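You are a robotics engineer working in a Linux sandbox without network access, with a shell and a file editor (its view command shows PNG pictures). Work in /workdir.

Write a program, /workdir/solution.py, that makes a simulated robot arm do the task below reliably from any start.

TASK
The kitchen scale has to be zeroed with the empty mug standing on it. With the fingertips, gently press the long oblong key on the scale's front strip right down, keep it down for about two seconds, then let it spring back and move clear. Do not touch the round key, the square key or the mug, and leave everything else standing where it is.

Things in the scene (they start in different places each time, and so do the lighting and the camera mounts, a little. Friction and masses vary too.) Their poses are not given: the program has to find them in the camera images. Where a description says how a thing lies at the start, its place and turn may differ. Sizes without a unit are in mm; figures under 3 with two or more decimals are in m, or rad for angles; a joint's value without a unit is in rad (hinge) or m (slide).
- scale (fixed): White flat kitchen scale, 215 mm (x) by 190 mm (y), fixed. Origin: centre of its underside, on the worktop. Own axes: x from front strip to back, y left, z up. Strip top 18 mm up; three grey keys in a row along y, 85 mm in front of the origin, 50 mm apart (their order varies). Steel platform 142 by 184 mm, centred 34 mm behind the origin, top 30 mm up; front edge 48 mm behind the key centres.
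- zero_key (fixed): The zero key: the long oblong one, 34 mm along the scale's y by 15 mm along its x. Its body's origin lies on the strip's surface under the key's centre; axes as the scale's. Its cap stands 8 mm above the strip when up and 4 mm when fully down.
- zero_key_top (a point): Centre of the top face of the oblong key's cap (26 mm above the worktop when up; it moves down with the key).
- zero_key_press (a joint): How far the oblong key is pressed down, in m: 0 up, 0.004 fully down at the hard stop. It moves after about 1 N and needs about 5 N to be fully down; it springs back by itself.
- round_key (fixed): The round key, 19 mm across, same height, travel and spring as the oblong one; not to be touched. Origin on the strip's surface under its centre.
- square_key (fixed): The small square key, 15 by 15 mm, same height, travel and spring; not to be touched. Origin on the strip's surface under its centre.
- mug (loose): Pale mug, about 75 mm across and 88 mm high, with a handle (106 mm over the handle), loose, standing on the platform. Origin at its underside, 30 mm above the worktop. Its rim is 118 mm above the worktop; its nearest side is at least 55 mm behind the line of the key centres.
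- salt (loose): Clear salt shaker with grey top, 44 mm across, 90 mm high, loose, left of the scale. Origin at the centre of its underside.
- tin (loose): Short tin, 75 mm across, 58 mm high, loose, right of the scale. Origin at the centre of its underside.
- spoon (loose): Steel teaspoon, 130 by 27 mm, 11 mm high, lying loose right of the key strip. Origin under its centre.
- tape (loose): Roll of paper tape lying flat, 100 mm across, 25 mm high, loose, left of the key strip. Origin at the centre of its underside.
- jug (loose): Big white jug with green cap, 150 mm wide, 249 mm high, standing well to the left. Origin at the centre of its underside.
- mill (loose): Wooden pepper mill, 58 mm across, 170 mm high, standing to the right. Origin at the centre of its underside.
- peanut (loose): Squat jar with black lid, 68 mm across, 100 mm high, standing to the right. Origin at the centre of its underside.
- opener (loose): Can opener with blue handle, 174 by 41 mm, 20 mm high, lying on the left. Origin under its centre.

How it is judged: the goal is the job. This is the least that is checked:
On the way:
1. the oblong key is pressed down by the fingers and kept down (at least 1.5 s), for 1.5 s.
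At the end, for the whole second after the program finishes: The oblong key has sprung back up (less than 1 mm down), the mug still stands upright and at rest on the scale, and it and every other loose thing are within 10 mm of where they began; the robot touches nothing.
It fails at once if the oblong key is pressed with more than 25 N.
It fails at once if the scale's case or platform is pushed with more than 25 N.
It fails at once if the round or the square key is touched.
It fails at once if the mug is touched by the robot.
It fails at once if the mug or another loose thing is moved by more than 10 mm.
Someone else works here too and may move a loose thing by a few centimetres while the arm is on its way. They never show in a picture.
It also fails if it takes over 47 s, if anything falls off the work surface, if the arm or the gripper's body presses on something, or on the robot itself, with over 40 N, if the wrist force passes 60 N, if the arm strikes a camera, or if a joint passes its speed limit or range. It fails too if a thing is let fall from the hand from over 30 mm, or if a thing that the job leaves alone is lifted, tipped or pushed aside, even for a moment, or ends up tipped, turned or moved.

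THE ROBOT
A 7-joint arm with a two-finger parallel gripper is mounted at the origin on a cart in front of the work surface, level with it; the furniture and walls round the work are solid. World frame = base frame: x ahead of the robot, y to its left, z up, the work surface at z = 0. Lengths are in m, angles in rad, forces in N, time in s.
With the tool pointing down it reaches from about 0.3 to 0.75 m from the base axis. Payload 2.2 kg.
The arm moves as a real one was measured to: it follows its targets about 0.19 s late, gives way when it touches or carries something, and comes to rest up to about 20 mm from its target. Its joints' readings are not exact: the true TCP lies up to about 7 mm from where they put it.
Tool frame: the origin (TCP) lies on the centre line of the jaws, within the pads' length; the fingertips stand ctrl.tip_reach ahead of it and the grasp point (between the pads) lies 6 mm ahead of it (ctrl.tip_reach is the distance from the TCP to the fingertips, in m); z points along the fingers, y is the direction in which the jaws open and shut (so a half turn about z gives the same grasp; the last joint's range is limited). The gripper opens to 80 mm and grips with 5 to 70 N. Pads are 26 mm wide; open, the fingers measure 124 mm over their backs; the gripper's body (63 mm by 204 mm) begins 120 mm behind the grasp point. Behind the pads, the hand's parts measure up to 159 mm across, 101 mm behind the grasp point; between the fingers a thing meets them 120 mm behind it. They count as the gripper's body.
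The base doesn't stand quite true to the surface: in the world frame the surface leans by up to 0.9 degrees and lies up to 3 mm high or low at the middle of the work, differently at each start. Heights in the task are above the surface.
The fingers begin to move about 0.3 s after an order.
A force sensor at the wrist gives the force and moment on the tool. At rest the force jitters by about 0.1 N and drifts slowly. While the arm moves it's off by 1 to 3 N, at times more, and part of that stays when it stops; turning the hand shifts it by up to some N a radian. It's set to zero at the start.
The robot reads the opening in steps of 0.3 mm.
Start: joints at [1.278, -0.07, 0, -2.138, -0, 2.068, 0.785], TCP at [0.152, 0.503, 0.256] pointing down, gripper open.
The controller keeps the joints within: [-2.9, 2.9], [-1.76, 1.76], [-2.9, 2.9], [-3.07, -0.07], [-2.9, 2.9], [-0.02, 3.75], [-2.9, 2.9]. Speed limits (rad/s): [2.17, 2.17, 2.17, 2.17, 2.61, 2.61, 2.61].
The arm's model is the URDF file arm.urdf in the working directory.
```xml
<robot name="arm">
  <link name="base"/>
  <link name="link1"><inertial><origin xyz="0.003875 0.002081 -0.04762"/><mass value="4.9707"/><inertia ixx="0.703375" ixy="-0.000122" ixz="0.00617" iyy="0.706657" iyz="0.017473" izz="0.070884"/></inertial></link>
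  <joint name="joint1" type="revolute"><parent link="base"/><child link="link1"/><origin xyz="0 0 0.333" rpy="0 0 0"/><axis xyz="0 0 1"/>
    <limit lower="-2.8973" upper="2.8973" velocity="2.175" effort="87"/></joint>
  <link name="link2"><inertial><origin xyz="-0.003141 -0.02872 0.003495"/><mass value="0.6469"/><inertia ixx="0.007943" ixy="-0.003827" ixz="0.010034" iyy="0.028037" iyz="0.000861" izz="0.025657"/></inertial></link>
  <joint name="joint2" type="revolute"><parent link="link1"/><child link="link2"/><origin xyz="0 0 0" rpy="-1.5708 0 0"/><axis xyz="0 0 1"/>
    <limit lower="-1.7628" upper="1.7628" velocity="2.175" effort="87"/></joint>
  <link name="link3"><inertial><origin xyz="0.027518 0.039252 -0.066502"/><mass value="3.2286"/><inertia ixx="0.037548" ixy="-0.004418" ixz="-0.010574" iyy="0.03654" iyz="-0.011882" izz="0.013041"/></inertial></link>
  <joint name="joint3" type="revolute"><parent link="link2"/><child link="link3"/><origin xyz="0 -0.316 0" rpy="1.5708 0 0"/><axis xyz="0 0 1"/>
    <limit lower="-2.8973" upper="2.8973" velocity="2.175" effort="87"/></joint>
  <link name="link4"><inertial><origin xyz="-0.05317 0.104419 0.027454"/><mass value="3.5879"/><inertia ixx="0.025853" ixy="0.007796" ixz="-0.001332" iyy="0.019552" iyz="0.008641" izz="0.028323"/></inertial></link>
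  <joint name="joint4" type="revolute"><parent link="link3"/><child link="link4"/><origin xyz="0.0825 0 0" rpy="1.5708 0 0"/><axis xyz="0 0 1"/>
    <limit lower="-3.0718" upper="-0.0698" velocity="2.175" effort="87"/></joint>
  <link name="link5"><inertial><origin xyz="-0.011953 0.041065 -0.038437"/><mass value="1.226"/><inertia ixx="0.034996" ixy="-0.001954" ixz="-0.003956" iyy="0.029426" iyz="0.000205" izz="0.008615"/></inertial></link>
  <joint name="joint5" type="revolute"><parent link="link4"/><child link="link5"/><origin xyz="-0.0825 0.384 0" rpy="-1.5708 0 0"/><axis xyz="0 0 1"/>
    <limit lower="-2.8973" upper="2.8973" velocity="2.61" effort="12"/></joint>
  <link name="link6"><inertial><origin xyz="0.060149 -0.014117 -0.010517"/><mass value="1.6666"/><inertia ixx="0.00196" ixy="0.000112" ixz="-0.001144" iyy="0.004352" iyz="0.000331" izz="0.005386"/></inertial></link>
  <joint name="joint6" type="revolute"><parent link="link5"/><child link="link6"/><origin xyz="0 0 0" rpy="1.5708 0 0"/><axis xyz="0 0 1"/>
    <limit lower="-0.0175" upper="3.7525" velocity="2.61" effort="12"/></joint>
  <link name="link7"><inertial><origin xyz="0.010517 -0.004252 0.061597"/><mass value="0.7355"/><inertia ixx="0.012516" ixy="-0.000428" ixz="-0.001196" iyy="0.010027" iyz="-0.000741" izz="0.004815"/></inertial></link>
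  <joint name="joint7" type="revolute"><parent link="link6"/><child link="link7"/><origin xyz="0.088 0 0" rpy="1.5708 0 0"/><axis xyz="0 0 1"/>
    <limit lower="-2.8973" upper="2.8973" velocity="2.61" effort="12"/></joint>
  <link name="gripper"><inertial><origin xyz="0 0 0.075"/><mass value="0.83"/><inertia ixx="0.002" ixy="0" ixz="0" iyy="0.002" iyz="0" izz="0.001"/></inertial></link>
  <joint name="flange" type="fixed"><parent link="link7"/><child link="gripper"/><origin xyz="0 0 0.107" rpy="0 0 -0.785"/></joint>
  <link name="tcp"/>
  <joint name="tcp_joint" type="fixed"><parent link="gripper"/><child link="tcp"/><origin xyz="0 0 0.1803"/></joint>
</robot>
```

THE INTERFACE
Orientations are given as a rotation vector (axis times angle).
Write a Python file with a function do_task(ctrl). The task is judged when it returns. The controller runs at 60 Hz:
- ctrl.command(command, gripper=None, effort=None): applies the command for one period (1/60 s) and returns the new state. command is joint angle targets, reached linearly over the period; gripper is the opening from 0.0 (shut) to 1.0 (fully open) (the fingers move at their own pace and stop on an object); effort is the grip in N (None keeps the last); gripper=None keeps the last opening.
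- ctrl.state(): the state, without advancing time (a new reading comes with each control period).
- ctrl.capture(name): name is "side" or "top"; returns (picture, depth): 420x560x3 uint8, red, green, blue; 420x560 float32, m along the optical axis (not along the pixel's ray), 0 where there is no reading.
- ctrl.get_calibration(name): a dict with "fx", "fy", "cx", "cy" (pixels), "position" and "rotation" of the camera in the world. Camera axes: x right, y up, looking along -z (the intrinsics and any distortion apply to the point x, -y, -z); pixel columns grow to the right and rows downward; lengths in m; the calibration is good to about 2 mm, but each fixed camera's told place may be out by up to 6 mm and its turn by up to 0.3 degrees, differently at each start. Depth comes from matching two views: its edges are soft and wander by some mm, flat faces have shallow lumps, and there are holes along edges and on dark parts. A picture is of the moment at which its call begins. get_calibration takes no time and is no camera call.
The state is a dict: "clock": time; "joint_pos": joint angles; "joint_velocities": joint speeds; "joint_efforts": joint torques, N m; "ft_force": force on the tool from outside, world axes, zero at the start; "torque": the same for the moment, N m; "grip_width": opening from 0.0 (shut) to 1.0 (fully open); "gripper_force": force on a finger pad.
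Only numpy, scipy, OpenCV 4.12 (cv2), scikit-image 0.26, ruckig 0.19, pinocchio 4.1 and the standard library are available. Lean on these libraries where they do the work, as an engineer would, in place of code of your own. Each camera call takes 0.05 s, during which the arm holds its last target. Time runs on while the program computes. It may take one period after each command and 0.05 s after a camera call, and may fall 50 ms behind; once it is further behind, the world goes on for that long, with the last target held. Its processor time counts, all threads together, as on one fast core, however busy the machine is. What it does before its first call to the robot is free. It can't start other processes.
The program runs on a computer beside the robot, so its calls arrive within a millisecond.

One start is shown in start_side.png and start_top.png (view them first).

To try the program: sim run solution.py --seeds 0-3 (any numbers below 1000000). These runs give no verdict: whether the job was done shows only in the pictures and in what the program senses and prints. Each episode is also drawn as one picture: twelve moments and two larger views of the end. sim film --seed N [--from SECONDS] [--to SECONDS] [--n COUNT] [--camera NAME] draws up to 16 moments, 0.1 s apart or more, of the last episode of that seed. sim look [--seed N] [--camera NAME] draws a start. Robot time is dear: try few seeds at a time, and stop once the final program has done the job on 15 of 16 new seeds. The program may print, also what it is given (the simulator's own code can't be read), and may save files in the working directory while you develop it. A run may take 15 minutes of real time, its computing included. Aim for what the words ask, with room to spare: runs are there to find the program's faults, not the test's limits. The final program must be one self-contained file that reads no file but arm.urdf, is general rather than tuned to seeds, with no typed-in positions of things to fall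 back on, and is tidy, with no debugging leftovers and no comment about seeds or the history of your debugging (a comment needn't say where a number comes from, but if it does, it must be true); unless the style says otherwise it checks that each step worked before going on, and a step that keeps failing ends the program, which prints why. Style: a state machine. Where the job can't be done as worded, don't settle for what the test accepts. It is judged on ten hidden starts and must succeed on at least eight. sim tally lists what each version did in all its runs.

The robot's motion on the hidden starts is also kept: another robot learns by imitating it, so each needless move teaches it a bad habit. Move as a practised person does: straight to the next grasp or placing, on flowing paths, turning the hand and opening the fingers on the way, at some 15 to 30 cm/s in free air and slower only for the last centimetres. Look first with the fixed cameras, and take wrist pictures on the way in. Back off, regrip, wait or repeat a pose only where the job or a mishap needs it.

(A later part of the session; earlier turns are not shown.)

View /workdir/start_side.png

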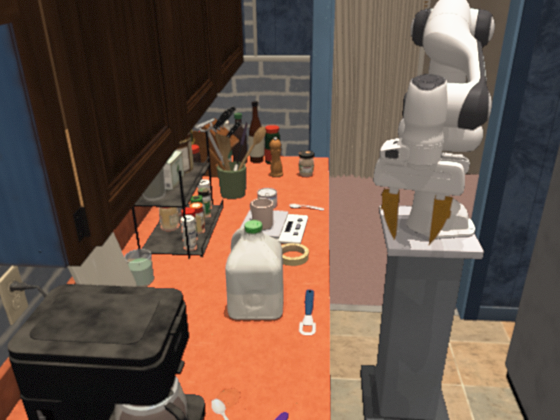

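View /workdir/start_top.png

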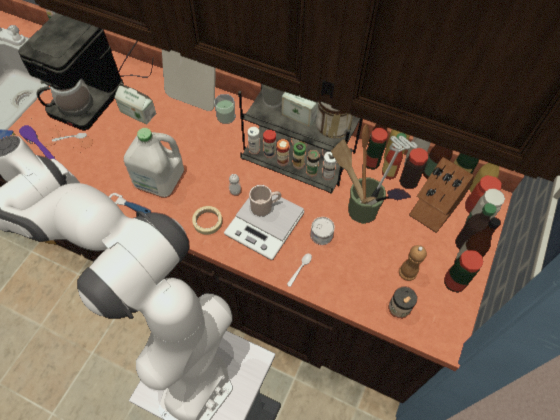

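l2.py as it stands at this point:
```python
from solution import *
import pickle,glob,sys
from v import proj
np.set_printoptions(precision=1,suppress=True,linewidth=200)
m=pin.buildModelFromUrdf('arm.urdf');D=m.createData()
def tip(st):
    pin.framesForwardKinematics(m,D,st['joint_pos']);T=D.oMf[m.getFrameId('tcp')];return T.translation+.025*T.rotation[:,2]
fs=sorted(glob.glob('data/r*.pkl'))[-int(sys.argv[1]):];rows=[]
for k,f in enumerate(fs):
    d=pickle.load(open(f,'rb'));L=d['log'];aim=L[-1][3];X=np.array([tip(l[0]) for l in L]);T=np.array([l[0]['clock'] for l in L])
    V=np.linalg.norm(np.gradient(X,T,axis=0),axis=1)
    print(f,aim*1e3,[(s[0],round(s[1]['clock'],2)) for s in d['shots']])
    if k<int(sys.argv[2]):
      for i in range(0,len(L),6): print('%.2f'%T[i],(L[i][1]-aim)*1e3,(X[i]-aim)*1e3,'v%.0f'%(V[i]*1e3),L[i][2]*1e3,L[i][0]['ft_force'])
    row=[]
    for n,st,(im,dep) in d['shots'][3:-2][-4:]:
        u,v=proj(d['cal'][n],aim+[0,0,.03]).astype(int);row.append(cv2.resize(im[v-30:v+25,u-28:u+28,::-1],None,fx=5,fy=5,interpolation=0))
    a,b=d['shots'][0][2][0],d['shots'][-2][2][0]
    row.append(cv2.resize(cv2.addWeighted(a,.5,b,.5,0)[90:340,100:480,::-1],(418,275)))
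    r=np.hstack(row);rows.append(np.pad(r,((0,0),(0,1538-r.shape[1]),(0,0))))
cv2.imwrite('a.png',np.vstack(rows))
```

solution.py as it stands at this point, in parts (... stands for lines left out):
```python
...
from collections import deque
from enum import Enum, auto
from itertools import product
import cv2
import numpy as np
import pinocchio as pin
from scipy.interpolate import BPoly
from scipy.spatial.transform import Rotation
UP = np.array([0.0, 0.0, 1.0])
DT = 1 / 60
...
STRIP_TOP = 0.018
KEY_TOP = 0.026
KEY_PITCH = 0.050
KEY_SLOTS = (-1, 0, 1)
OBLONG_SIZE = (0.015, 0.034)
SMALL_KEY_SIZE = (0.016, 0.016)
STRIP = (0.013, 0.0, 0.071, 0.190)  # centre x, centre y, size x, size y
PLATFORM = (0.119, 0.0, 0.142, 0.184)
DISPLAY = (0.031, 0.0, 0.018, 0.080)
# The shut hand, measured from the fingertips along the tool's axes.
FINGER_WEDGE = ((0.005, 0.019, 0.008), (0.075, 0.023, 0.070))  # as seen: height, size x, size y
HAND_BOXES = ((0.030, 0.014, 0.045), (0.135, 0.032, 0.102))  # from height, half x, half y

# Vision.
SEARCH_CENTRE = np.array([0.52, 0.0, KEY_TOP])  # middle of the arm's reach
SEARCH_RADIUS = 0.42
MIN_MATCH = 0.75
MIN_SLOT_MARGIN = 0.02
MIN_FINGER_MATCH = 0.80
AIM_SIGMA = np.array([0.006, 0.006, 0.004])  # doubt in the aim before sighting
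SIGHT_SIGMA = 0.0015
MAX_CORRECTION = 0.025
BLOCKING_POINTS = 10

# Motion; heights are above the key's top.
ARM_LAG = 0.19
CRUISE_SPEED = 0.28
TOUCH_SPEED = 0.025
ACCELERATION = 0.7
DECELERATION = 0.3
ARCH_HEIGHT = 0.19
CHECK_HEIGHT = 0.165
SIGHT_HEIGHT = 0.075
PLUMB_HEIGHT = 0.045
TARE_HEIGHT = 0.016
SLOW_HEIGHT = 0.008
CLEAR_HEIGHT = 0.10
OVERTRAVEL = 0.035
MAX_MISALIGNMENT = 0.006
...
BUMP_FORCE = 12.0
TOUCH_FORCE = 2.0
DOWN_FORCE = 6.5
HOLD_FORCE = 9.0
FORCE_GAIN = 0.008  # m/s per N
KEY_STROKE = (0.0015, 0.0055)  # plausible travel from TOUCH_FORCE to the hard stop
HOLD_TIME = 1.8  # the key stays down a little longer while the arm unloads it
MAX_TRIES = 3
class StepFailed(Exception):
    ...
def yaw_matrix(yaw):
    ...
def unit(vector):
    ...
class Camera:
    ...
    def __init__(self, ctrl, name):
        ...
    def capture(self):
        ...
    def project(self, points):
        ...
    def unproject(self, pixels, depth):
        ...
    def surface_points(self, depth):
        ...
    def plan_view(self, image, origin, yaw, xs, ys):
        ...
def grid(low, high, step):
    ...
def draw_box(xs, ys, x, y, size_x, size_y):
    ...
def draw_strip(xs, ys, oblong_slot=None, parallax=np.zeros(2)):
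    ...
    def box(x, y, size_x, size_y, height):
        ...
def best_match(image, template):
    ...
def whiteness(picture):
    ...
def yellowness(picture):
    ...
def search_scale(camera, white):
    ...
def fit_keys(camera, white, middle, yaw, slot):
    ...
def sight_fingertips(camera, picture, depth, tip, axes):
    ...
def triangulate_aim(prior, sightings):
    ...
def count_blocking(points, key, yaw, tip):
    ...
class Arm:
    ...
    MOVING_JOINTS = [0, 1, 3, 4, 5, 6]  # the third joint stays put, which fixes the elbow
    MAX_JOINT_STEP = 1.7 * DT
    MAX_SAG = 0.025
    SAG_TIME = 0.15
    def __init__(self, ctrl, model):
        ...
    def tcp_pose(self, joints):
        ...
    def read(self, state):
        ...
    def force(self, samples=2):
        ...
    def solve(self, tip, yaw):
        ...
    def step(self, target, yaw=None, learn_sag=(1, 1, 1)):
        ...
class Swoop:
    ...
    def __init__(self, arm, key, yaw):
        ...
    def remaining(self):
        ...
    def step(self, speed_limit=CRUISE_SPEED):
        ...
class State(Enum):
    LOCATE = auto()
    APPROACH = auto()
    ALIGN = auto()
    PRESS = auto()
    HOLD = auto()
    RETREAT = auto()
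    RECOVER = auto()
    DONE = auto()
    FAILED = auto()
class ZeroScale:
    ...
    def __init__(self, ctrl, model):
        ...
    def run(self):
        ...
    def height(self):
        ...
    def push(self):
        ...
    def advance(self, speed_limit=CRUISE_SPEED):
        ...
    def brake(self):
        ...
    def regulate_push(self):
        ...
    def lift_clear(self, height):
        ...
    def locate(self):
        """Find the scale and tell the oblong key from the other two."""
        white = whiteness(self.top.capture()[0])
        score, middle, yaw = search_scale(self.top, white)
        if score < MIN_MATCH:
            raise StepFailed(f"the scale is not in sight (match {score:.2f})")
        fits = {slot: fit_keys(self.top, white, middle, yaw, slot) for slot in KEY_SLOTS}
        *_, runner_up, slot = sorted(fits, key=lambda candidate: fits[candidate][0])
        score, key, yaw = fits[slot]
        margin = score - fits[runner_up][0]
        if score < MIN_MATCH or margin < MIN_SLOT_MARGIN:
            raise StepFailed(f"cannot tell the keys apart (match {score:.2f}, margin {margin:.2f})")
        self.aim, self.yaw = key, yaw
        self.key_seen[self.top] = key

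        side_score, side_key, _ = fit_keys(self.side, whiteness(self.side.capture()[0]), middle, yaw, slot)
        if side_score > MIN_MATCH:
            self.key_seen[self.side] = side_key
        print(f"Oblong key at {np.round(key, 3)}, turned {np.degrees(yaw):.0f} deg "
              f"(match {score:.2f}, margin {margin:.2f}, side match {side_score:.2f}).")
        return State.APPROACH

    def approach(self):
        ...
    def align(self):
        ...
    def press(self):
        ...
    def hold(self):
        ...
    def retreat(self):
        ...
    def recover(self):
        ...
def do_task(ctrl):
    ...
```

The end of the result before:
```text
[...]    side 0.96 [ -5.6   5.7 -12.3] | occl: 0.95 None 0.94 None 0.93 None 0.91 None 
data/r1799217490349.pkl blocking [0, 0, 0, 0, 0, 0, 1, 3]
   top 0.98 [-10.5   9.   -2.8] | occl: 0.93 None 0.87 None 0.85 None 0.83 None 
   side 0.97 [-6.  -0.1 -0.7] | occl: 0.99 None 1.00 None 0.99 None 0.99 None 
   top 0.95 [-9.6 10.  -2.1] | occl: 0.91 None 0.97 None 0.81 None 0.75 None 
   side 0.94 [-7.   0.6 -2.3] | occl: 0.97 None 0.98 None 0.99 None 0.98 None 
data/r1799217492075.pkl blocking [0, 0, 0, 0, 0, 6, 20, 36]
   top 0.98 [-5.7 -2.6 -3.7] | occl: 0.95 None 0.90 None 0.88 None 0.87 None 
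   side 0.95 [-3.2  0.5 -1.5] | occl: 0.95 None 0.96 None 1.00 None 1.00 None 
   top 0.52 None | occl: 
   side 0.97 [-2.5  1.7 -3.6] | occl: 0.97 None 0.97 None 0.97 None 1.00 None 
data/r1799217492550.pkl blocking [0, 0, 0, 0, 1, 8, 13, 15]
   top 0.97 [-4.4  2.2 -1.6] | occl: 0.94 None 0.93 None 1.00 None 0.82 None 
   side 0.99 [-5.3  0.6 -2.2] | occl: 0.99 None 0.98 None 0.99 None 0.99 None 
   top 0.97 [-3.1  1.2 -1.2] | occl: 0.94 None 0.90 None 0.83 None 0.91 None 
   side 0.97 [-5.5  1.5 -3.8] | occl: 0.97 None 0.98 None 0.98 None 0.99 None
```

```bash
cd /workdir; sed -i 's/MIN_FINGER_MATCH = 0.80/MIN_FINGER_MATCH = 0.85/' solution.py; cat solution.py wrap.txt > dev.py
cat dev.py - > dev_miss.py <<'E'
_t=triangulate_aim;_n=[0]
MAX_CORRECTION=.04
def triangulate_aim(p,s):
    _n[0]+=1
    return _t(p,s)+([-.021,0,0] if _n[0]==1 else [0,0,0])
E
sim run dev.py --seeds 7-8; sim run dev_miss.py --seeds 1; python l2.py 3 1
```

View /workdir/a.png

```text
seed 7: ran (8.6 s)
  peaks (forces smoothed over 0.04 s; joint_speed as a share of its limit): {'wrist_N': 9.21, 'joint_speed': 0.31}
  printed:
    Oblong key at [0.505 0.225 0.026], turned -9 deg (match 0.97, margin 0.05, side match 0.93).
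    Fingertips sighted by ['top', 'side']; aim moved [ 1.  -5.4  4.8] mm.
    Key met at +0.0 mm from the aim; it went 3.7 mm further.
    Held down with 8.2 to 9.3 N.
    Key felt rising for 5.5 mm; fingertips 98 mm above it.
    The scale is zeroed.
seed 8: ran (8.48 s)
  peaks (forces smoothed over 0.04 s; joint_speed as a share of its limit): {'wrist_N': 9.46, 'joint_speed': 0.3}
  printed:
    Oblong key at [0.465 0.095 0.026], turned 1 deg (match 0.97, margin 0.05, side match 0.95).
    Fingertips sighted by ['top', 'side']; aim moved [ 5.3  1.  -1.4] mm.
    Key met at +2.3 mm from the aim; it went 3.5 mm further.
    Held down with 8.8 to 9.2 N.
    Key felt rising for 4.4 mm; fingertips 97 mm above it.
    The scale is zeroed.
seed 7 drawn, picture: /workdir/pics/film_14_7.png
seed 8 drawn, picture: /workdir/pics/film_14_8.png
2 run
seed 1: ran (13.78 s)
  peaks (forces smoothed over 0.04 s; joint_speed as a share of its limit): {'wrist_N': 9.65, 'joint_speed': 0.36}
  printed:
    Oblong key at [0.476 0.092 0.026], turned 0 deg (match 0.97, margin 0.05, side match 0.95).
    Fingertips sighted by ['top', 'side']; aim moved [-11.9  -8.3   1.7] mm.
    PRESS failed: a stroke of 0.3 mm is not the key's
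    Fingertips sighted by ['top', 'side']; aim moved [ 9.3 -8.5  1.3] mm.
    Key met at -0.1 mm from the aim; it went 3.2 mm further.
    Held down with 8.6 to 9.2 N.
    Key felt rising for 4.0 mm; fingertips 98 mm above it.
    The scale is zeroed.
seed 1 drawn, picture: /workdir/pics/film_15_1.png
1 run
data/r1799217625755.pkl [506.  220.1  30.8] [('top', 0.0), ('side', 0.05), ('side', 1.73), ('top', 2.32), ('side', 2.45), ('top', 5.82), ('side', 5.87), ('top', 7.2), ('side', 7.25)]
0.12 [-354.5  282.   198. ] [-354.7  282.1  198. ] v1 [0. 0. 0.] [-0.   0.2  0.1]
0.22 [-350.4  278.7  197.8] [-354.7  282.   197.9] v5 [0. 0. 0.] [ 0.1  0.4 -0.1]
0.32 [-340.7  271.2  197.5] [-354.7  281.3  197.1] v19 [-0.1 -0.1 -0.2] [-0.3  0.2  0.4]
0.42 [-325.6  259.3  196.9] [-351.9  278.9  195.6] v69 [-0.6 -0.1 -0.8] [-1.   0.3 -0.2]
0.52 [-305.1  243.3  196.1] [-342.6  273.6  193.3] v155 [-1.8  0.9 -2. ] [-1.6  1.2  0.2]
0.62 [-283.   226.1  195. ] [-325.3  263.2  191.2] v250 [-2.4  2.6 -3.7] [-1.4  1.4 -1.1]
0.72 [-261.   208.8  193.8] [-301.4  247.4  190.6] v315 [-1.9  4.4 -5.5] [-1.4  0.9 -0.3]
0.82 [-239.   191.6  192.2] [-275.1  228.   191.3] v334 [-0.3  5.7 -6.5] [0.5 0.4 0.1]
0.92 [-217.   174.4  190.3] [-250.2  207.   192.5] v312 [ 2.5  5.6 -6.9] [ 0.5 -0.8 -0.2]
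1.02 [-195.   157.2  187.8] [-229.3  186.5  193. ] v275 [ 4.9  4.5 -6.5] [-0.2 -1.   0.5]
1.12 [-173.1  140.   184.8] [-211.   168.1  192.3] v249 [ 6.   3.  -5.8] [ 0.5 -0.9 -0.7]
1.22 [-151.3  122.9  180.9] [-193.   151.4  189.9] v248 [ 5.9  1.8 -5. ] [ 1.  -0.8 -0.2]
1.32 [-129.5  106.   176.1] [-174.2  134.6  187.1] v260 [ 4.9  0.8 -4.4] [-0.2 -1.   0.5]
1.42 [-108.    89.1  169.9] [-154.4  117.1  184.2] v272 [ 3.3 -0.4 -3.3] [-0.4 -1.5 -0.7]
1.52 [-86.8  72.6 162.1] [-133.5   99.7  179.6] v281 [ 1.5 -1.7 -1.9] [ 0.6 -0.7  1.6]
1.62 [-66.3  56.5 152.1] [-112.9   82.1  171.6] v284 [-0.5 -3.3 -1.1] [-0.9 -1.2  0.8]
1.72 [-46.7  41.2 139.2] [-92.5  65.4 161.5] v281 [-2.9 -5.  -1.1] [-0.6 -1.8  1. ]
1.87 [-29.1  27.4 122.5] [-62.3  43.9 144.4] v241 [-5.5 -6.4 -1.4] [-0.2 -2.4 -0.2]
1.97 [-15.3  16.6 102.4] [-46.3  33.8 132.9] v216 [-8.3 -6.8 -1.2] [ 0.7 -0.8 -0.3]
2.07 [-6.6  9.8 81.4] [-30.5  25.2 119.3] v235 [-7.8 -7.8 -2.7] [ 0.4 -1.3  0.6]
2.17 [-2.4  6.5 61.5] [-17.1  17.4 101.5] v236 [-9.1 -6.9 -1.9] [ 0.5 -1.6 -0.5]
2.27 [-1.   5.4 44. ] [-8.1 11.7 80.7] v232 [-9.8 -6.2 -1.3] [-0.8 -1.2  0.3]
2.42 [-1.   5.4 29.4] [-1.7  7.4 49.3] v190 [-9.9 -5.6 -1.6] [ 0.  -0.9 -0.5]
2.57 [-1.   5.4 17.9] [-0.8  7.  28. ] v98 [-9.9 -5.  -2.9] [-0.6 -1.5 -0.4]
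2.67 [-0.5  2.6 12. ] [-0.4  7.1 20.5] v57 [-9.7 -4.5 -4.6] [-0.7 -1.1 -0.2]
2.77 [-0.2  1.   8. ] [ 0.3  7.  16.1] v37 [-9.4 -4.  -5.2] [ 0.1 -1.  -0.2]
2.87 [-0.1  0.4  7.4] [ 1.3  5.7 13.1] v32 [-8.9 -3.  -5.1] [ 0.1 -0.9  0.1]
2.97 [-0.   0.2  5.4] [ 2.2  3.9 11. ] v26 [-8.2 -1.9 -5.1] [-0.4 -1.5 -0.2]
3.07 [-0.   0.1  3. ] [3.  2.3 9.8] v18 [-7.3 -1.5 -5.1] [-0.3 -1.5  0.2]
3.17 [-0.   0.   0.5] [3.6 1.5 8.6] v15 [-6.2 -1.1 -5.1] [ 0.  -1.5 -0.1]
3.27 [-0.  0. -2.] [3.8 1.3 7. ] v20 [-5.  -0.8 -5.1] [-0.1 -1.3  0.4]
3.37 [-0.   0.  -4.5] [3.4 1.1 4.6] v28 [-4.  -0.4 -5.1] [-0.3 -1.3  0.4]
3.47 [-0.  0. -7.] [2.5 0.7 1.9] v30 [-3.2 -0.2 -5.1] [-0.3 -1.5  0.1]
3.57 [-0.   0.  -9.5] [ 2.4  0.6 -0.2] v13 [-2.8 -0.1 -5.1] [-0.7 -0.7  2.1]
3.67 [ -0.   0. -12.] [ 2.4  0.6 -1. ] v4 [-2.8 -0.1 -5.1] [-0.8 -1.1  2.7]
3.77 [ -0.    0.  -14.5] [ 2.4  0.6 -1.5] v7 [-2.8 -0.1 -5.1] [-0.8 -0.8  3.4]
3.87 [ -0.   0. -17.] [ 2.4  0.6 -2.4] v11 [-2.8 -0.1 -5.1] [-1.1 -0.7  4.2]
3.97 [ -0.    0.  -19.5] [ 2.4  0.7 -3.5] v9 [-2.8 -0.1 -5.1] [-1.7 -1.   6.8]
4.07 [ -0.    0.  -20.4] [ 2.5  0.7 -3.7] v1 [-2.8 -0.1 -5.1] [-2.2 -1.1  8.1]
4.17 [ -0.    0.  -20.9] [ 2.5  0.7 -3.7] v0 [-2.8 -0.1 -5.1] [-2.2 -1.3  8.6]
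4.27 [ -0.    0.  -21.1] [ 2.5  0.7 -3.7] v1 [-2.8 -0.1 -5.1] [-2.4 -1.3  8.9]
4.37 [ -0.    0.  -21.2] [ 2.5  0.7 -3.8] v0 [-2.8 -0.1 -5.1] [-2.2 -1.4  9.1]
4.47 [ -0.    0.  -21.3] [ 2.5  0.7 -3.8] v1 [-2.8 -0.1 -5.1] [-2.3 -1.4  9. ]
4.57 [ -0.    0.  -21.2] [ 2.5  0.7 -3.8] v1 [-2.8 -0.1 -5.1] [-2.2 -1.5  9.2]
4.67 [ -0.    0.  -21.2] [ 2.5  0.7 -3.8] v0 [-2.8 -0.1 -5.1] [-2.5 -1.6  9.1]
4.77 [ -0.    0.  -21.1] [ 2.5  0.7 -3.8] v0 [-2.8 -0.1 -5.1] [-2.5 -1.2  9.1]
4.87 [ -0.   0. -21.] [ 2.5  0.7 -3.8] v0 [-2.8 -0.1 -5.1] [-2.4 -1.1  9.1]
4.97 [ -0.    0.  -20.9] [ 2.5  0.7 -3.8] v0 [-2.8 -0.1 -5.1] [-2.5 -1.5  9. ]
5.07 [ -0.    0.  -20.8] [ 2.5  0.7 -3.8] v0 [-2.8 -0.1 -5.1] [-2.5 -1.7  8.8]
5.17 [ -0.    0.  -20.7] [ 2.5  0.7 -3.8] v0 [-2.8 -0.1 -5.1] [-2.4 -1.3  9.1]
5.27 [ -0.    0.  -20.7] [ 2.5  0.7 -3.8] v0 [-2.8 -0.1 -5.1] [-2.3 -1.4  9.3]
5.37 [ -0.    0.  -20.5] [ 2.5  0.7 -3.8] v0 [-2.8 -0.1 -5.1] [-2.5 -1.4  9. ]
5.47 [ -0.    0.  -20.4] [ 2.5  0.7 -3.8] v0 [-2.8 -0.1 -5.1] [-2.4 -1.3  9. ]
5.57 [ -0.    0.  -20.3] [ 2.5  0.7 -3.8] v0 [-2.8 -0.1 -5.1] [-2.5 -1.3  9. ]
5.67 [ -0.    0.  -20.1] [ 2.5  0.7 -3.8] v1 [-2.8 -0.1 -5.1] [-2.4 -1.4  9. ]
5.77 [ -0.   0. -20.] [ 2.5  0.7 -3.8] v0 [-2.8 -0.1 -5.1] [-2.3 -1.6  9.2]
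5.97 [ -0.    0.  -18.7] [ 2.5  0.7 -3.8] v0 [-2.   0.1 -5.1] [-2.2 -1.2  9.3]
6.07 [-0.1  0.  -9.3] [ 2.5  0.7 -3.8] v0 [-1.1  0.3 -5.1] [-2.4 -1.4  9.2]
6.17 [-0.6  0.1  7.6] [ 2.7  0.8 -3.4] v12 [-0.5  0.5 -5.1] [-2.7 -1.5  6.1]
6.27 [-2.1  0.3 28.9] [ 3.5  1.2 -1.1] v44 [ 0.6  0.9 -5.1] [-2.1 -2.   2.6]
6.37 [-5.1  0.8 50.8] [4.3 1.6 6.3] v109 [ 2.   1.3 -5.1] [-0.1 -0.9 -1.2]
6.47 [-9.9  1.5 70. ] [ 3.8  1.8 20.9] v184 [ 3.8  1.8 -5.1] [-0.  -1.  -0.9]
6.57 [-16.2   2.5  84.6] [ 1.8  2.4 42. ] v230 [ 5.9  2.2 -5.1] [-0.3 -1.1 -0.2]
6.67 [-23.5   3.7  93.7] [-2.   3.3 64.5] v217 [ 8.5  2.7 -5.1] [ 0.1 -1.   1.1]
6.77 [-30.5   4.8  98.2] [-8.9  3.8 82.6] v171 [11.   3.1 -5.1] [ 0.1 -1.6  1.2]
6.87 [-36.    5.6  99.8] [-18.6   4.1  93.7] v129 [12.7  3.2 -5.1] [-0.5 -1.2  1.2]
6.97 [-39.1   6.1 100. ] [-28.8   4.5  98.5] v100 [13.4  3.  -5.1] [-0.9 -1.2  1.2]
7.07 [-39.5   6.2 100. ] [-37.6   4.4  99.2] v75 [13.1  2.7 -5.1] [-1.1 -1.3  0.3]
7.17 [-39.5   6.2 100. ] [-43.2   3.9  98.5] v37 [11.8  2.  -5.1] [-0.9 -1.2 -0. ]
data/r1799217632154.pkl [469.8  95.9  24.6] [('top', 0.0), ('side', 0.05), ('side', 1.95), ('top', 2.55), ('side', 2.68), ('top', 5.72), ('side', 5.77), ('top', 7.08), ('side', 7.13)]
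data/r1799217686668.pkl [484.8  83.6  27.3] [('top', 0.0), ('side', 0.05), ('side', 1.97), ('top', 2.58), ('side', 2.72), ('side', 6.63), ('top', 7.5), ('side', 7.63), ('top', 11.0), ('side', 11.05), ('top', 12.38), ('side', 12.43)]
```

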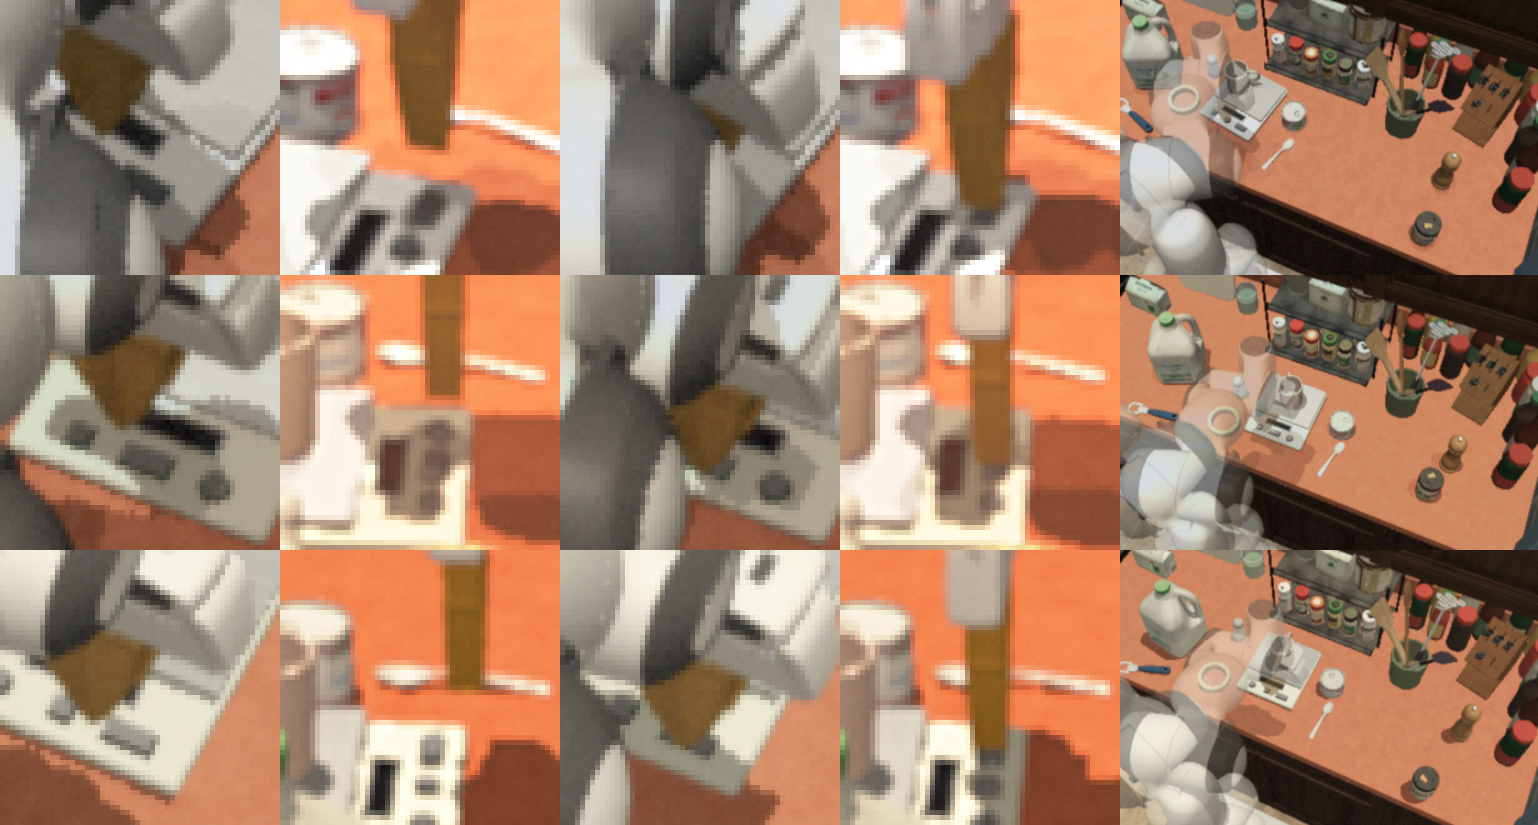

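```bash
cd /workdir; cat > off3.py <<'E'
from solution import *
import pickle,glob
np.set_printoptions(precision=3,suppress=True,linewidth=200)
m=pin.buildModelFromUrdf('arm.urdf')
class C:
    tip_reach=.025
    def __init__(s,d): s.d=d
    def get_calibration(s,n): return s.d['cal'][n]
    def state(s): return s.d['shots'][0][1]
for f in sorted(glob.glob('data/r*.pkl')):
    d=pickle.load(open(f,'rb'));z=ZeroScale(C(d),m)
    P=z.top.surface_points(d['shots'][0][2][1]);P=P[(P[:,0]>.33)&(P[:,0]<.74)&(P[:,2]>.04)&(P[:,2]<.3)&(abs(P[:,1])<.7)]
    J=P[(P[:,2]>.15)&(P[:,1]>.3)&(P[:,0]<.68)]
    _,mid,yaw=search_scale(z.top,whiteness(d['shots'][0][2][0]))
    def clr(tip,ax,P):
        L=(P-tip)@ax;o=[]
        for lo,hi,hx,hy in((0,.1,.013,.04),(.1,.139,.02,.06),(.139,.24,.032,.102)):
            o.append(np.sort(np.linalg.norm(np.maximum(np.c_[abs(L[:,0])-hx,abs(L[:,1])-hy,abs(-L[:,2]-(lo+hi)/2)-(hi-lo)/2],0),axis=1))[2])
        return min(o)
    c=[];cj=[]
    for l in d['log'][::5]: z.arm.read(l[0]);c.append(clr(z.arm.tip,z.arm.axes,P[P[:,2]>.05]));cj.append(clr(z.arm.tip,z.arm.axes,J))
    print(mid,'%.0f'%np.degrees(yaw),'jug',J[J[:,2]>.23].mean(0),'min clr %.3f jug %.3f'%(min(c),min(cj)),'left slot jug %.3f'%clr(mid+yaw_matrix(yaw)@[0,.05,-.004],yaw_matrix(yaw)*[1,-1,-1],J))
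E
python off3.py
```

```text
[0.488 0.089 0.026] -12 jug [0.566 0.57  0.247] min clr 0.062 jug 0.263 left slot jug 0.256
[0.47  0.14  0.026] 0 jug [0.546 0.488 0.243] min clr 0.049 jug 0.211 left slot jug 0.145
[0.438 0.192 0.026] 0 jug [0.58  0.508 0.245] min clr 0.049 jug 0.144 left slot jug 0.113
[0.495 0.066 0.026] 6 jug [0.578 0.501 0.239] min clr 0.048 jug 0.247 left slot jug 0.227
[0.506 0.271 0.026] -6 jug [0.578 0.556 0.251] min clr 0.056 jug 0.162 left slot jug 0.067
[0.462 0.092 0.026] 0 jug [0.571 0.472 0.241] min clr 0.058 jug 0.206 left slot jug 0.167
[0.47  0.14  0.026] 0 jug [0.546 0.488 0.243] min clr 0.049 jug 0.211 left slot jug 0.145
```

```bash
cd /workdir; sed -i 's/^MIN_MATCH = 0.75/MIN_MATCH = 0.75\nMIN_SIDE_MATCH = 0.85  # stricter, since things may hide part of the strip from the side/; s/if side_score > MIN_MATCH/if side_score > MIN_SIDE_MATCH/' solution.py; sed -n '/^class Swoop/,$p' solution.py; sim run solution.py --seeds 100-107 | grep -v drawn
```

```text
class Swoop:
    """A path that arches over to the key and goes on straight down, slowing as it nears."""

    def __init__(self, arm, key, yaw):
        self.arm = arm
        start, plumb = arm.target, key + PLUMB_HEIGHT * UP
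        crest = key + min(ARCH_HEIGHT, start[2] - key[2]) * UP
        curve = BPoly(np.array([start, (start + crest) / 2, crest, plumb])[:, None], [0, 1])
        self.points = np.vstack([curve(np.linspace(0, 1, 300)), key - OVERTRAVEL * UP])
        self.lengths = np.append(0, np.cumsum(np.linalg.norm(np.diff(self.points, axis=0), axis=1)))
        self.yaws = (arm.yaw, yaw)
        self.key = key
        self.aim = key  # may be corrected on the way; the path is eased over to it
        self.shift = np.zeros(3)
        self.travelled = 0.0
        self.speed = 0.0

    @property
    def remaining(self):
        return self.lengths[-1] - OVERTRAVEL - self.travelled

    def step(self, speed_limit=CRUISE_SPEED):
        braking = np.sqrt(TOUCH_SPEED ** 2 + 2 * DECELERATION * max(self.remaining - SLOW_HEIGHT, 0))
        wanted = min(speed_limit, braking)
        self.speed = np.clip(wanted, self.speed - 2 * ACCELERATION * DT, self.speed + ACCELERATION * DT)
        self.travelled += self.speed * DT
        self.shift += (self.aim - self.key - self.shift) * DT / 0.12
        point = [np.interp(self.travelled, self.lengths, values) for values in self.points.T]
        turned = min(self.travelled / (0.85 * self.lengths[-2]), 1)
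        yaw = np.interp(turned ** 2 * (3 - 2 * turned), (0, 1), self.yaws)
        self.arm.step(point + self.shift, yaw, learn_sag=(1, 1, self.remaining > SLOW_HEIGHT))


class State(Enum):
    LOCATE = auto()
    APPROACH = auto()
    ALIGN = auto()
    PRESS = auto()
    HOLD = auto()
    RETREAT = auto()
    RECOVER = auto()
    DONE = auto()
    FAILED = auto()


class ZeroScale:
    """The state machine. Each state's method returns the next state or raises StepFailed."""

    def __init__(self, ctrl, model):
        self.ctrl = ctrl
        self.arm = Arm(ctrl, model)
        self.top, self.side = Camera(ctrl, "top"), Camera(ctrl, "side")
        self.key_seen = {}  # the oblong key's top according to each camera that sees it
        self.aim = None  # the same point in terms of the joint readings
        self.yaw = None
        self.swoop = None
        self.tare = np.zeros(3)
        self.failures = 0

    def run(self):
        state = State.LOCATE
        while state not in (State.DONE, State.FAILED):
            try:
                state = getattr(self, state.name.lower())()
            except StepFailed as reason:
                self.failures += 1
                print(f"{state.name} failed: {reason}")
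                state = State.FAILED if state is State.RETREAT else State.RECOVER
        print("The scale is zeroed." if state is State.DONE else "Stopped, for the reason above.")

    def height(self):
        return self.arm.tip[2] - self.aim[2]

    def push(self):
        return (self.arm.force() - self.tare)[2]

    def advance(self, speed_limit=CRUISE_SPEED):
        """One period along the path, on guard against a bump."""
        self.swoop.step(speed_limit)
        if np.linalg.norm(self.arm.force(3) - self.tare) > BUMP_FORCE:
            raise StepFailed("the hand bumped into something")
        if self.swoop.remaining < -OVERTRAVEL:
            raise StepFailed("the fingers met no key")

    def brake(self):
        while self.swoop.speed > 0:
            self.advance(0.0)

    def regulate_push(self):
        """One period of pushing down towards HOLD_FORCE."""
        speed = np.clip(FORCE_GAIN * (HOLD_FORCE - self.push()), -TOUCH_SPEED, TOUCH_SPEED)
        self.arm.step(self.arm.target - speed * DT * UP, learn_sag=(0, 0, 0))

    def lift_clear(self, height):
        """Rise to the height and draw back from the mug; returns the (tip height, push) on the way."""
        start = self.arm.target
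        above = np.append(start[:2], max(start[2], self.aim[2] + height))
        curve = BPoly(np.array([start, above, above - 0.04 * yaw_matrix(self.yaw)[:, 0]])[:, None], [0, 1])
        duration = 0.5 + 5 * (above[2] - start[2])
        felt = []
        for phase in np.minimum(grid(DT, duration + ARM_LAG, DT) / duration, 1):
            self.arm.step(curve((1 - np.cos(np.pi * phase)) / 2), learn_sag=(1, 1, 0))
            felt.append((self.height(), self.push()))
        return felt

    def locate(self):
        """Find the scale and tell the oblong key from the other two."""
        white = whiteness(self.top.capture()[0])
        score, middle, yaw = search_scale(self.top, white)
        if score < MIN_MATCH:
            raise StepFailed(f"the scale is not in sight (match {score:.2f})")
        fits = {slot: fit_keys(self.top, white, middle, yaw, slot) for slot in KEY_SLOTS}
        *_, runner_up, slot = sorted(fits, key=lambda candidate: fits[candidate][0])
        score, key, yaw = fits[slot]
        margin = score - fits[runner_up][0]
        if score < MIN_MATCH or margin < MIN_SLOT_MARGIN:
            raise StepFailed(f"cannot tell the keys apart (match {score:.2f}, margin {margin:.2f})")
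        self.aim, self.yaw = key, yaw
        self.key_seen[self.top] = key

        side_score, side_key, _ = fit_keys(self.side, whiteness(self.side.capture()[0]), middle, yaw, slot)
        if side_score > MIN_SIDE_MATCH:
            self.key_seen[self.side] = side_key
        print(f"Oblong key at {np.round(key, 3)}, turned {np.degrees(yaw):.0f} deg "
              f"(match {score:.2f}, margin {margin:.2f}, side match {side_score:.2f}).")
        return State.APPROACH

    def approach(self):
        """Swing over to the key, shutting the fingers, and check that the way down is free."""
        self.swoop = Swoop(self.arm, self.aim, self.yaw)
        while self.height() > CHECK_HEIGHT:
            self.advance()
        points = self.side.surface_points(self.side.capture()[1])
        if count_blocking(points, self.aim, self.yaw, self.arm.tip) > BLOCKING_POINTS:
            self.brake()
            raise StepFailed("something stands in the hand's way")
        while self.height() > SIGHT_HEIGHT:
            self.advance()
        if self.arm.state["grip_width"] > 0.05:
            self.brake()
            raise StepFailed("the fingers did not shut")
        return State.ALIGN

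    def align(self):
        """Sight the fingertips while they come down, and bring them over the key."""
        sightings = {}
        for camera, key in self.key_seen.items():
            error = sight_fingertips(camera, *camera.capture(), self.arm.tip, self.arm.axes)
            if error is not None:
                sightings[camera.name] = (key - error, unit(key - camera.position))
            for _ in range(5):
                self.advance()
        prior = self.key_seen[self.top]
        aim = triangulate_aim(prior, sightings.values())
        if np.linalg.norm(aim - prior) > MAX_CORRECTION:
            self.brake()
            raise StepFailed("the cameras and the joints disagree about the fingertips")
        self.aim = self.swoop.aim = aim
        print(f"Fingertips sighted by {list(sightings)}; aim moved {np.round(1000 * (aim - prior), 1)} mm.")

        deadline = self.arm.clock + 3.0
        while True:
            aligned = np.linalg.norm((self.arm.tip - aim)[:2]) < MAX_MISALIGNMENT
            if aligned and self.height() < TARE_HEIGHT:
                return State.PRESS
            if self.arm.clock > deadline:
                raise StepFailed("the fingertips did not settle over the key")
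            self.advance(CRUISE_SPEED if aligned or self.swoop.remaining > SLOW_HEIGHT else 0.0)

    def press(self):
        """Touch the key and push it to its hard stop; its stroke shows that it is the key."""
        self.tare = self.arm.force(10)
        while self.push() < TOUCH_FORCE:
            self.advance()
        touch_height = self.height()
        deadline = self.arm.clock + 1.5
        while self.push() < HOLD_FORCE - 1.0:
            self.regulate_push()
            if self.push() < TOUCH_FORCE:
                touch_height = self.height()
            if self.arm.clock > deadline:
                raise StepFailed("the fingers met no hard stop")
        stroke = touch_height - self.height()
        if not KEY_STROKE[0] < stroke < KEY_STROKE[1]:
            raise StepFailed(f"a stroke of {1000 * stroke:.1f} mm is not the key's")
        print(f"Key met at {1000 * touch_height:+.1f} mm from the aim; it went {1000 * stroke:.1f} mm further.")
        return State.HOLD

    def hold(self):
        """Keep the key on its hard stop."""
        start, bottom = self.arm.clock, self.height()
        pushes = []
        while self.arm.clock - start < HOLD_TIME:
            self.regulate_push()
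            pushes.append(self.push())
            if pushes[-1] < DOWN_FORCE or abs(self.height() - bottom) > 0.002:
                raise StepFailed("the fingers slipped on the key")
        print(f"Held down with {min(pushes):.1f} to {max(pushes):.1f} N.")
        return State.RETREAT

    def retreat(self):
        """Let the key up and move clear. A key that springs back pushes the fingers as they rise."""
        bottom = self.height()
        felt = self.lift_clear(CLEAR_HEIGHT)
        followed = next((height for height, push in felt if push < 1.0), self.height()) - bottom
        if self.height() < CLEAR_HEIGHT / 2 or abs(self.push()) > DOWN_FORCE:
            raise StepFailed("the hand did not come clear")
        if followed < KEY_STROKE[0]:
            raise StepFailed("the key was not felt to spring back")
        print(f"Key felt rising for {1000 * followed:.1f} mm; fingertips {1000 * self.height():.0f} mm above it.")
        return State.DONE

    def recover(self):
        """Get clear, then try again from above the key, which is fixed, or give up."""
        if self.aim is not None:
            self.lift_clear(CHECK_HEIGHT)
        if self.failures >= MAX_TRIES:
            return State.FAILED
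        return State.LOCATE if self.aim is None else State.APPROACH


def do_task(ctrl):
    cv2.setNumThreads(1)
    ZeroScale(ctrl, pin.buildModelFromUrdf("arm.urdf")).run()
seed 100: ran (8.53 s)
  peaks (forces smoothed over 0.04 s; joint_speed as a share of its limit): {'wrist_N': 9.75, 'joint_speed': 0.29}
  printed:
    Oblong key at [0.509 0.086 0.026], turned -20 deg (match 0.96, margin 0.06, side match 0.91).
    Fingertips sighted by ['top', 'side']; aim moved [ 9.7  7.6 -3.3] mm.
    Key met at +3.7 mm from the aim; it went 3.2 mm further.
    Held down with 8.2 to 9.3 N.
    Key felt rising for 5.0 mm; fingertips 98 mm above it.
    The scale is zeroed.
seed 101: ran (8.4 s)
  peaks (forces smoothed over 0.04 s; joint_speed as a share of its limit): {'wrist_N': 9.58, 'joint_speed': 0.28}
  printed:
    Oblong key at [0.482 0.134 0.026], turned 8 deg (match 0.98, margin 0.06, side match 0.93).
    Fingertips sighted by ['top', 'side']; aim moved [ 6.3  1.1 -2.3] mm.
    Key met at -0.4 mm from the aim; it went 3.3 mm further.
    Held down with 8.5 to 9.2 N.
    Key felt rising for 4.9 mm; fingertips 98 mm above it.
    The scale is zeroed.
seed 102: ran (8.78 s)
  peaks (forces smoothed over 0.04 s; joint_speed as a share of its limit): {'wrist_N': 9.57, 'joint_speed': 0.28}
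  printed:
    Oblong key at [0.511 0.232 0.026], turned -1 deg (match 0.95, margin 0.06, side match 0.87).
    Fingertips sighted by ['top', 'side']; aim moved [-2.2 -8.   2.2] mm.
    Key met at -1.1 mm from the aim; it went 3.4 mm further.
    Held down with 8.1 to 9.3 N.
    Key felt rising for 4.3 mm; fingertips 98 mm above it.
    The scale is zeroed.
seed 103: ran (8.87 s)
  peaks (forces smoothed over 0.04 s; joint_speed as a share of its limit): {'wrist_N': 9.57, 'joint_speed': 0.34}
  printed:
    Oblong key at [ 0.445 -0.034  0.026], turned 9 deg (match 0.97, margin 0.05, side match 0.92).
    Fingertips sighted by ['top', 'side']; aim moved [  4.3 -12.7  -3.2] mm.
    Key met at +0.6 mm from the aim; it went 3.4 mm further.
    Held down with 8.8 to 9.2 N.
    Key felt rising for 4.0 mm; fingertips 97 mm above it.
    The scale is zeroed.
seed 104: ran (8.67 s)
  peaks (forces smoothed over 0.04 s; joint_speed as a share of its limit): {'wrist_N': 9.71, 'joint_speed': 0.31}
  printed:
    Oblong key at [0.478 0.074 0.026], turned -18 deg (match 0.98, margin 0.06, side match 0.93).
    Fingertips sighted by ['top', 'side']; aim moved [15.  -1.9  0.4] mm.
    Key met at +0.4 mm from the aim; it went 3.3 mm further.
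    Held down with 8.4 to 9.2 N.
    Key felt rising for 5.0 mm; fingertips 97 mm above it.
    The scale is zeroed.
seed 105: ran (8.33 s)
  peaks (forces smoothed over 0.04 s; joint_speed as a share of its limit): {'wrist_N': 9.69, 'joint_speed': 0.29}
  printed:
    Oblong key at [0.459 0.203 0.026], turned -4 deg (match 0.97, margin 0.05, side match 0.96).
    Fingertips sighted by ['top', 'side']; aim moved [-4.3 -9.9  4.1] mm.
    Key met at +0.3 mm from the aim; it went 3.6 mm further.
    Held down with 8.3 to 9.2 N.
    Key felt rising for 5.7 mm; fingertips 97 mm above it.
    The scale is zeroed.
seed 106: ran (9.22 s)
  peaks (forces smoothed over 0.04 s; joint_speed as a share of its limit): {'wrist_N': 8.92, 'joint_speed': 0.33}
  printed:
    Oblong key at [ 0.515 -0.121  0.026], turned -2 deg (match 0.90, margin 0.05, side match 0.85).
    Fingertips sighted by ['top']; aim moved [7.3 1.8 1.8] mm.
    Key met at -1.7 mm from the aim; it went 4.1 mm further.
    Held down with 8.8 to 9.3 N.
    Key felt rising for 4.6 mm; fingertips 98 mm above it.
    The scale is zeroed.
seed 107: ran (8.37 s)
  peaks (forces smoothed over 0.04 s; joint_speed as a share of its limit): {'wrist_N': 9.67, 'joint_speed': 0.3}
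  printed:
    Oblong key at [0.473 0.085 0.026], turned 12 deg (match 0.95, margin 0.05, side match 0.93).
    Fingertips sighted by ['top', 'side']; aim moved [ 5.3  4.8 -1.5] mm.
    Key met at +1.9 mm from the aim; it went 3.2 mm further.
    Held down with 8.5 to 9.3 N.
    Key felt rising for 4.0 mm; fingertips 98 mm above it.
    The scale is zeroed.
8 run
```

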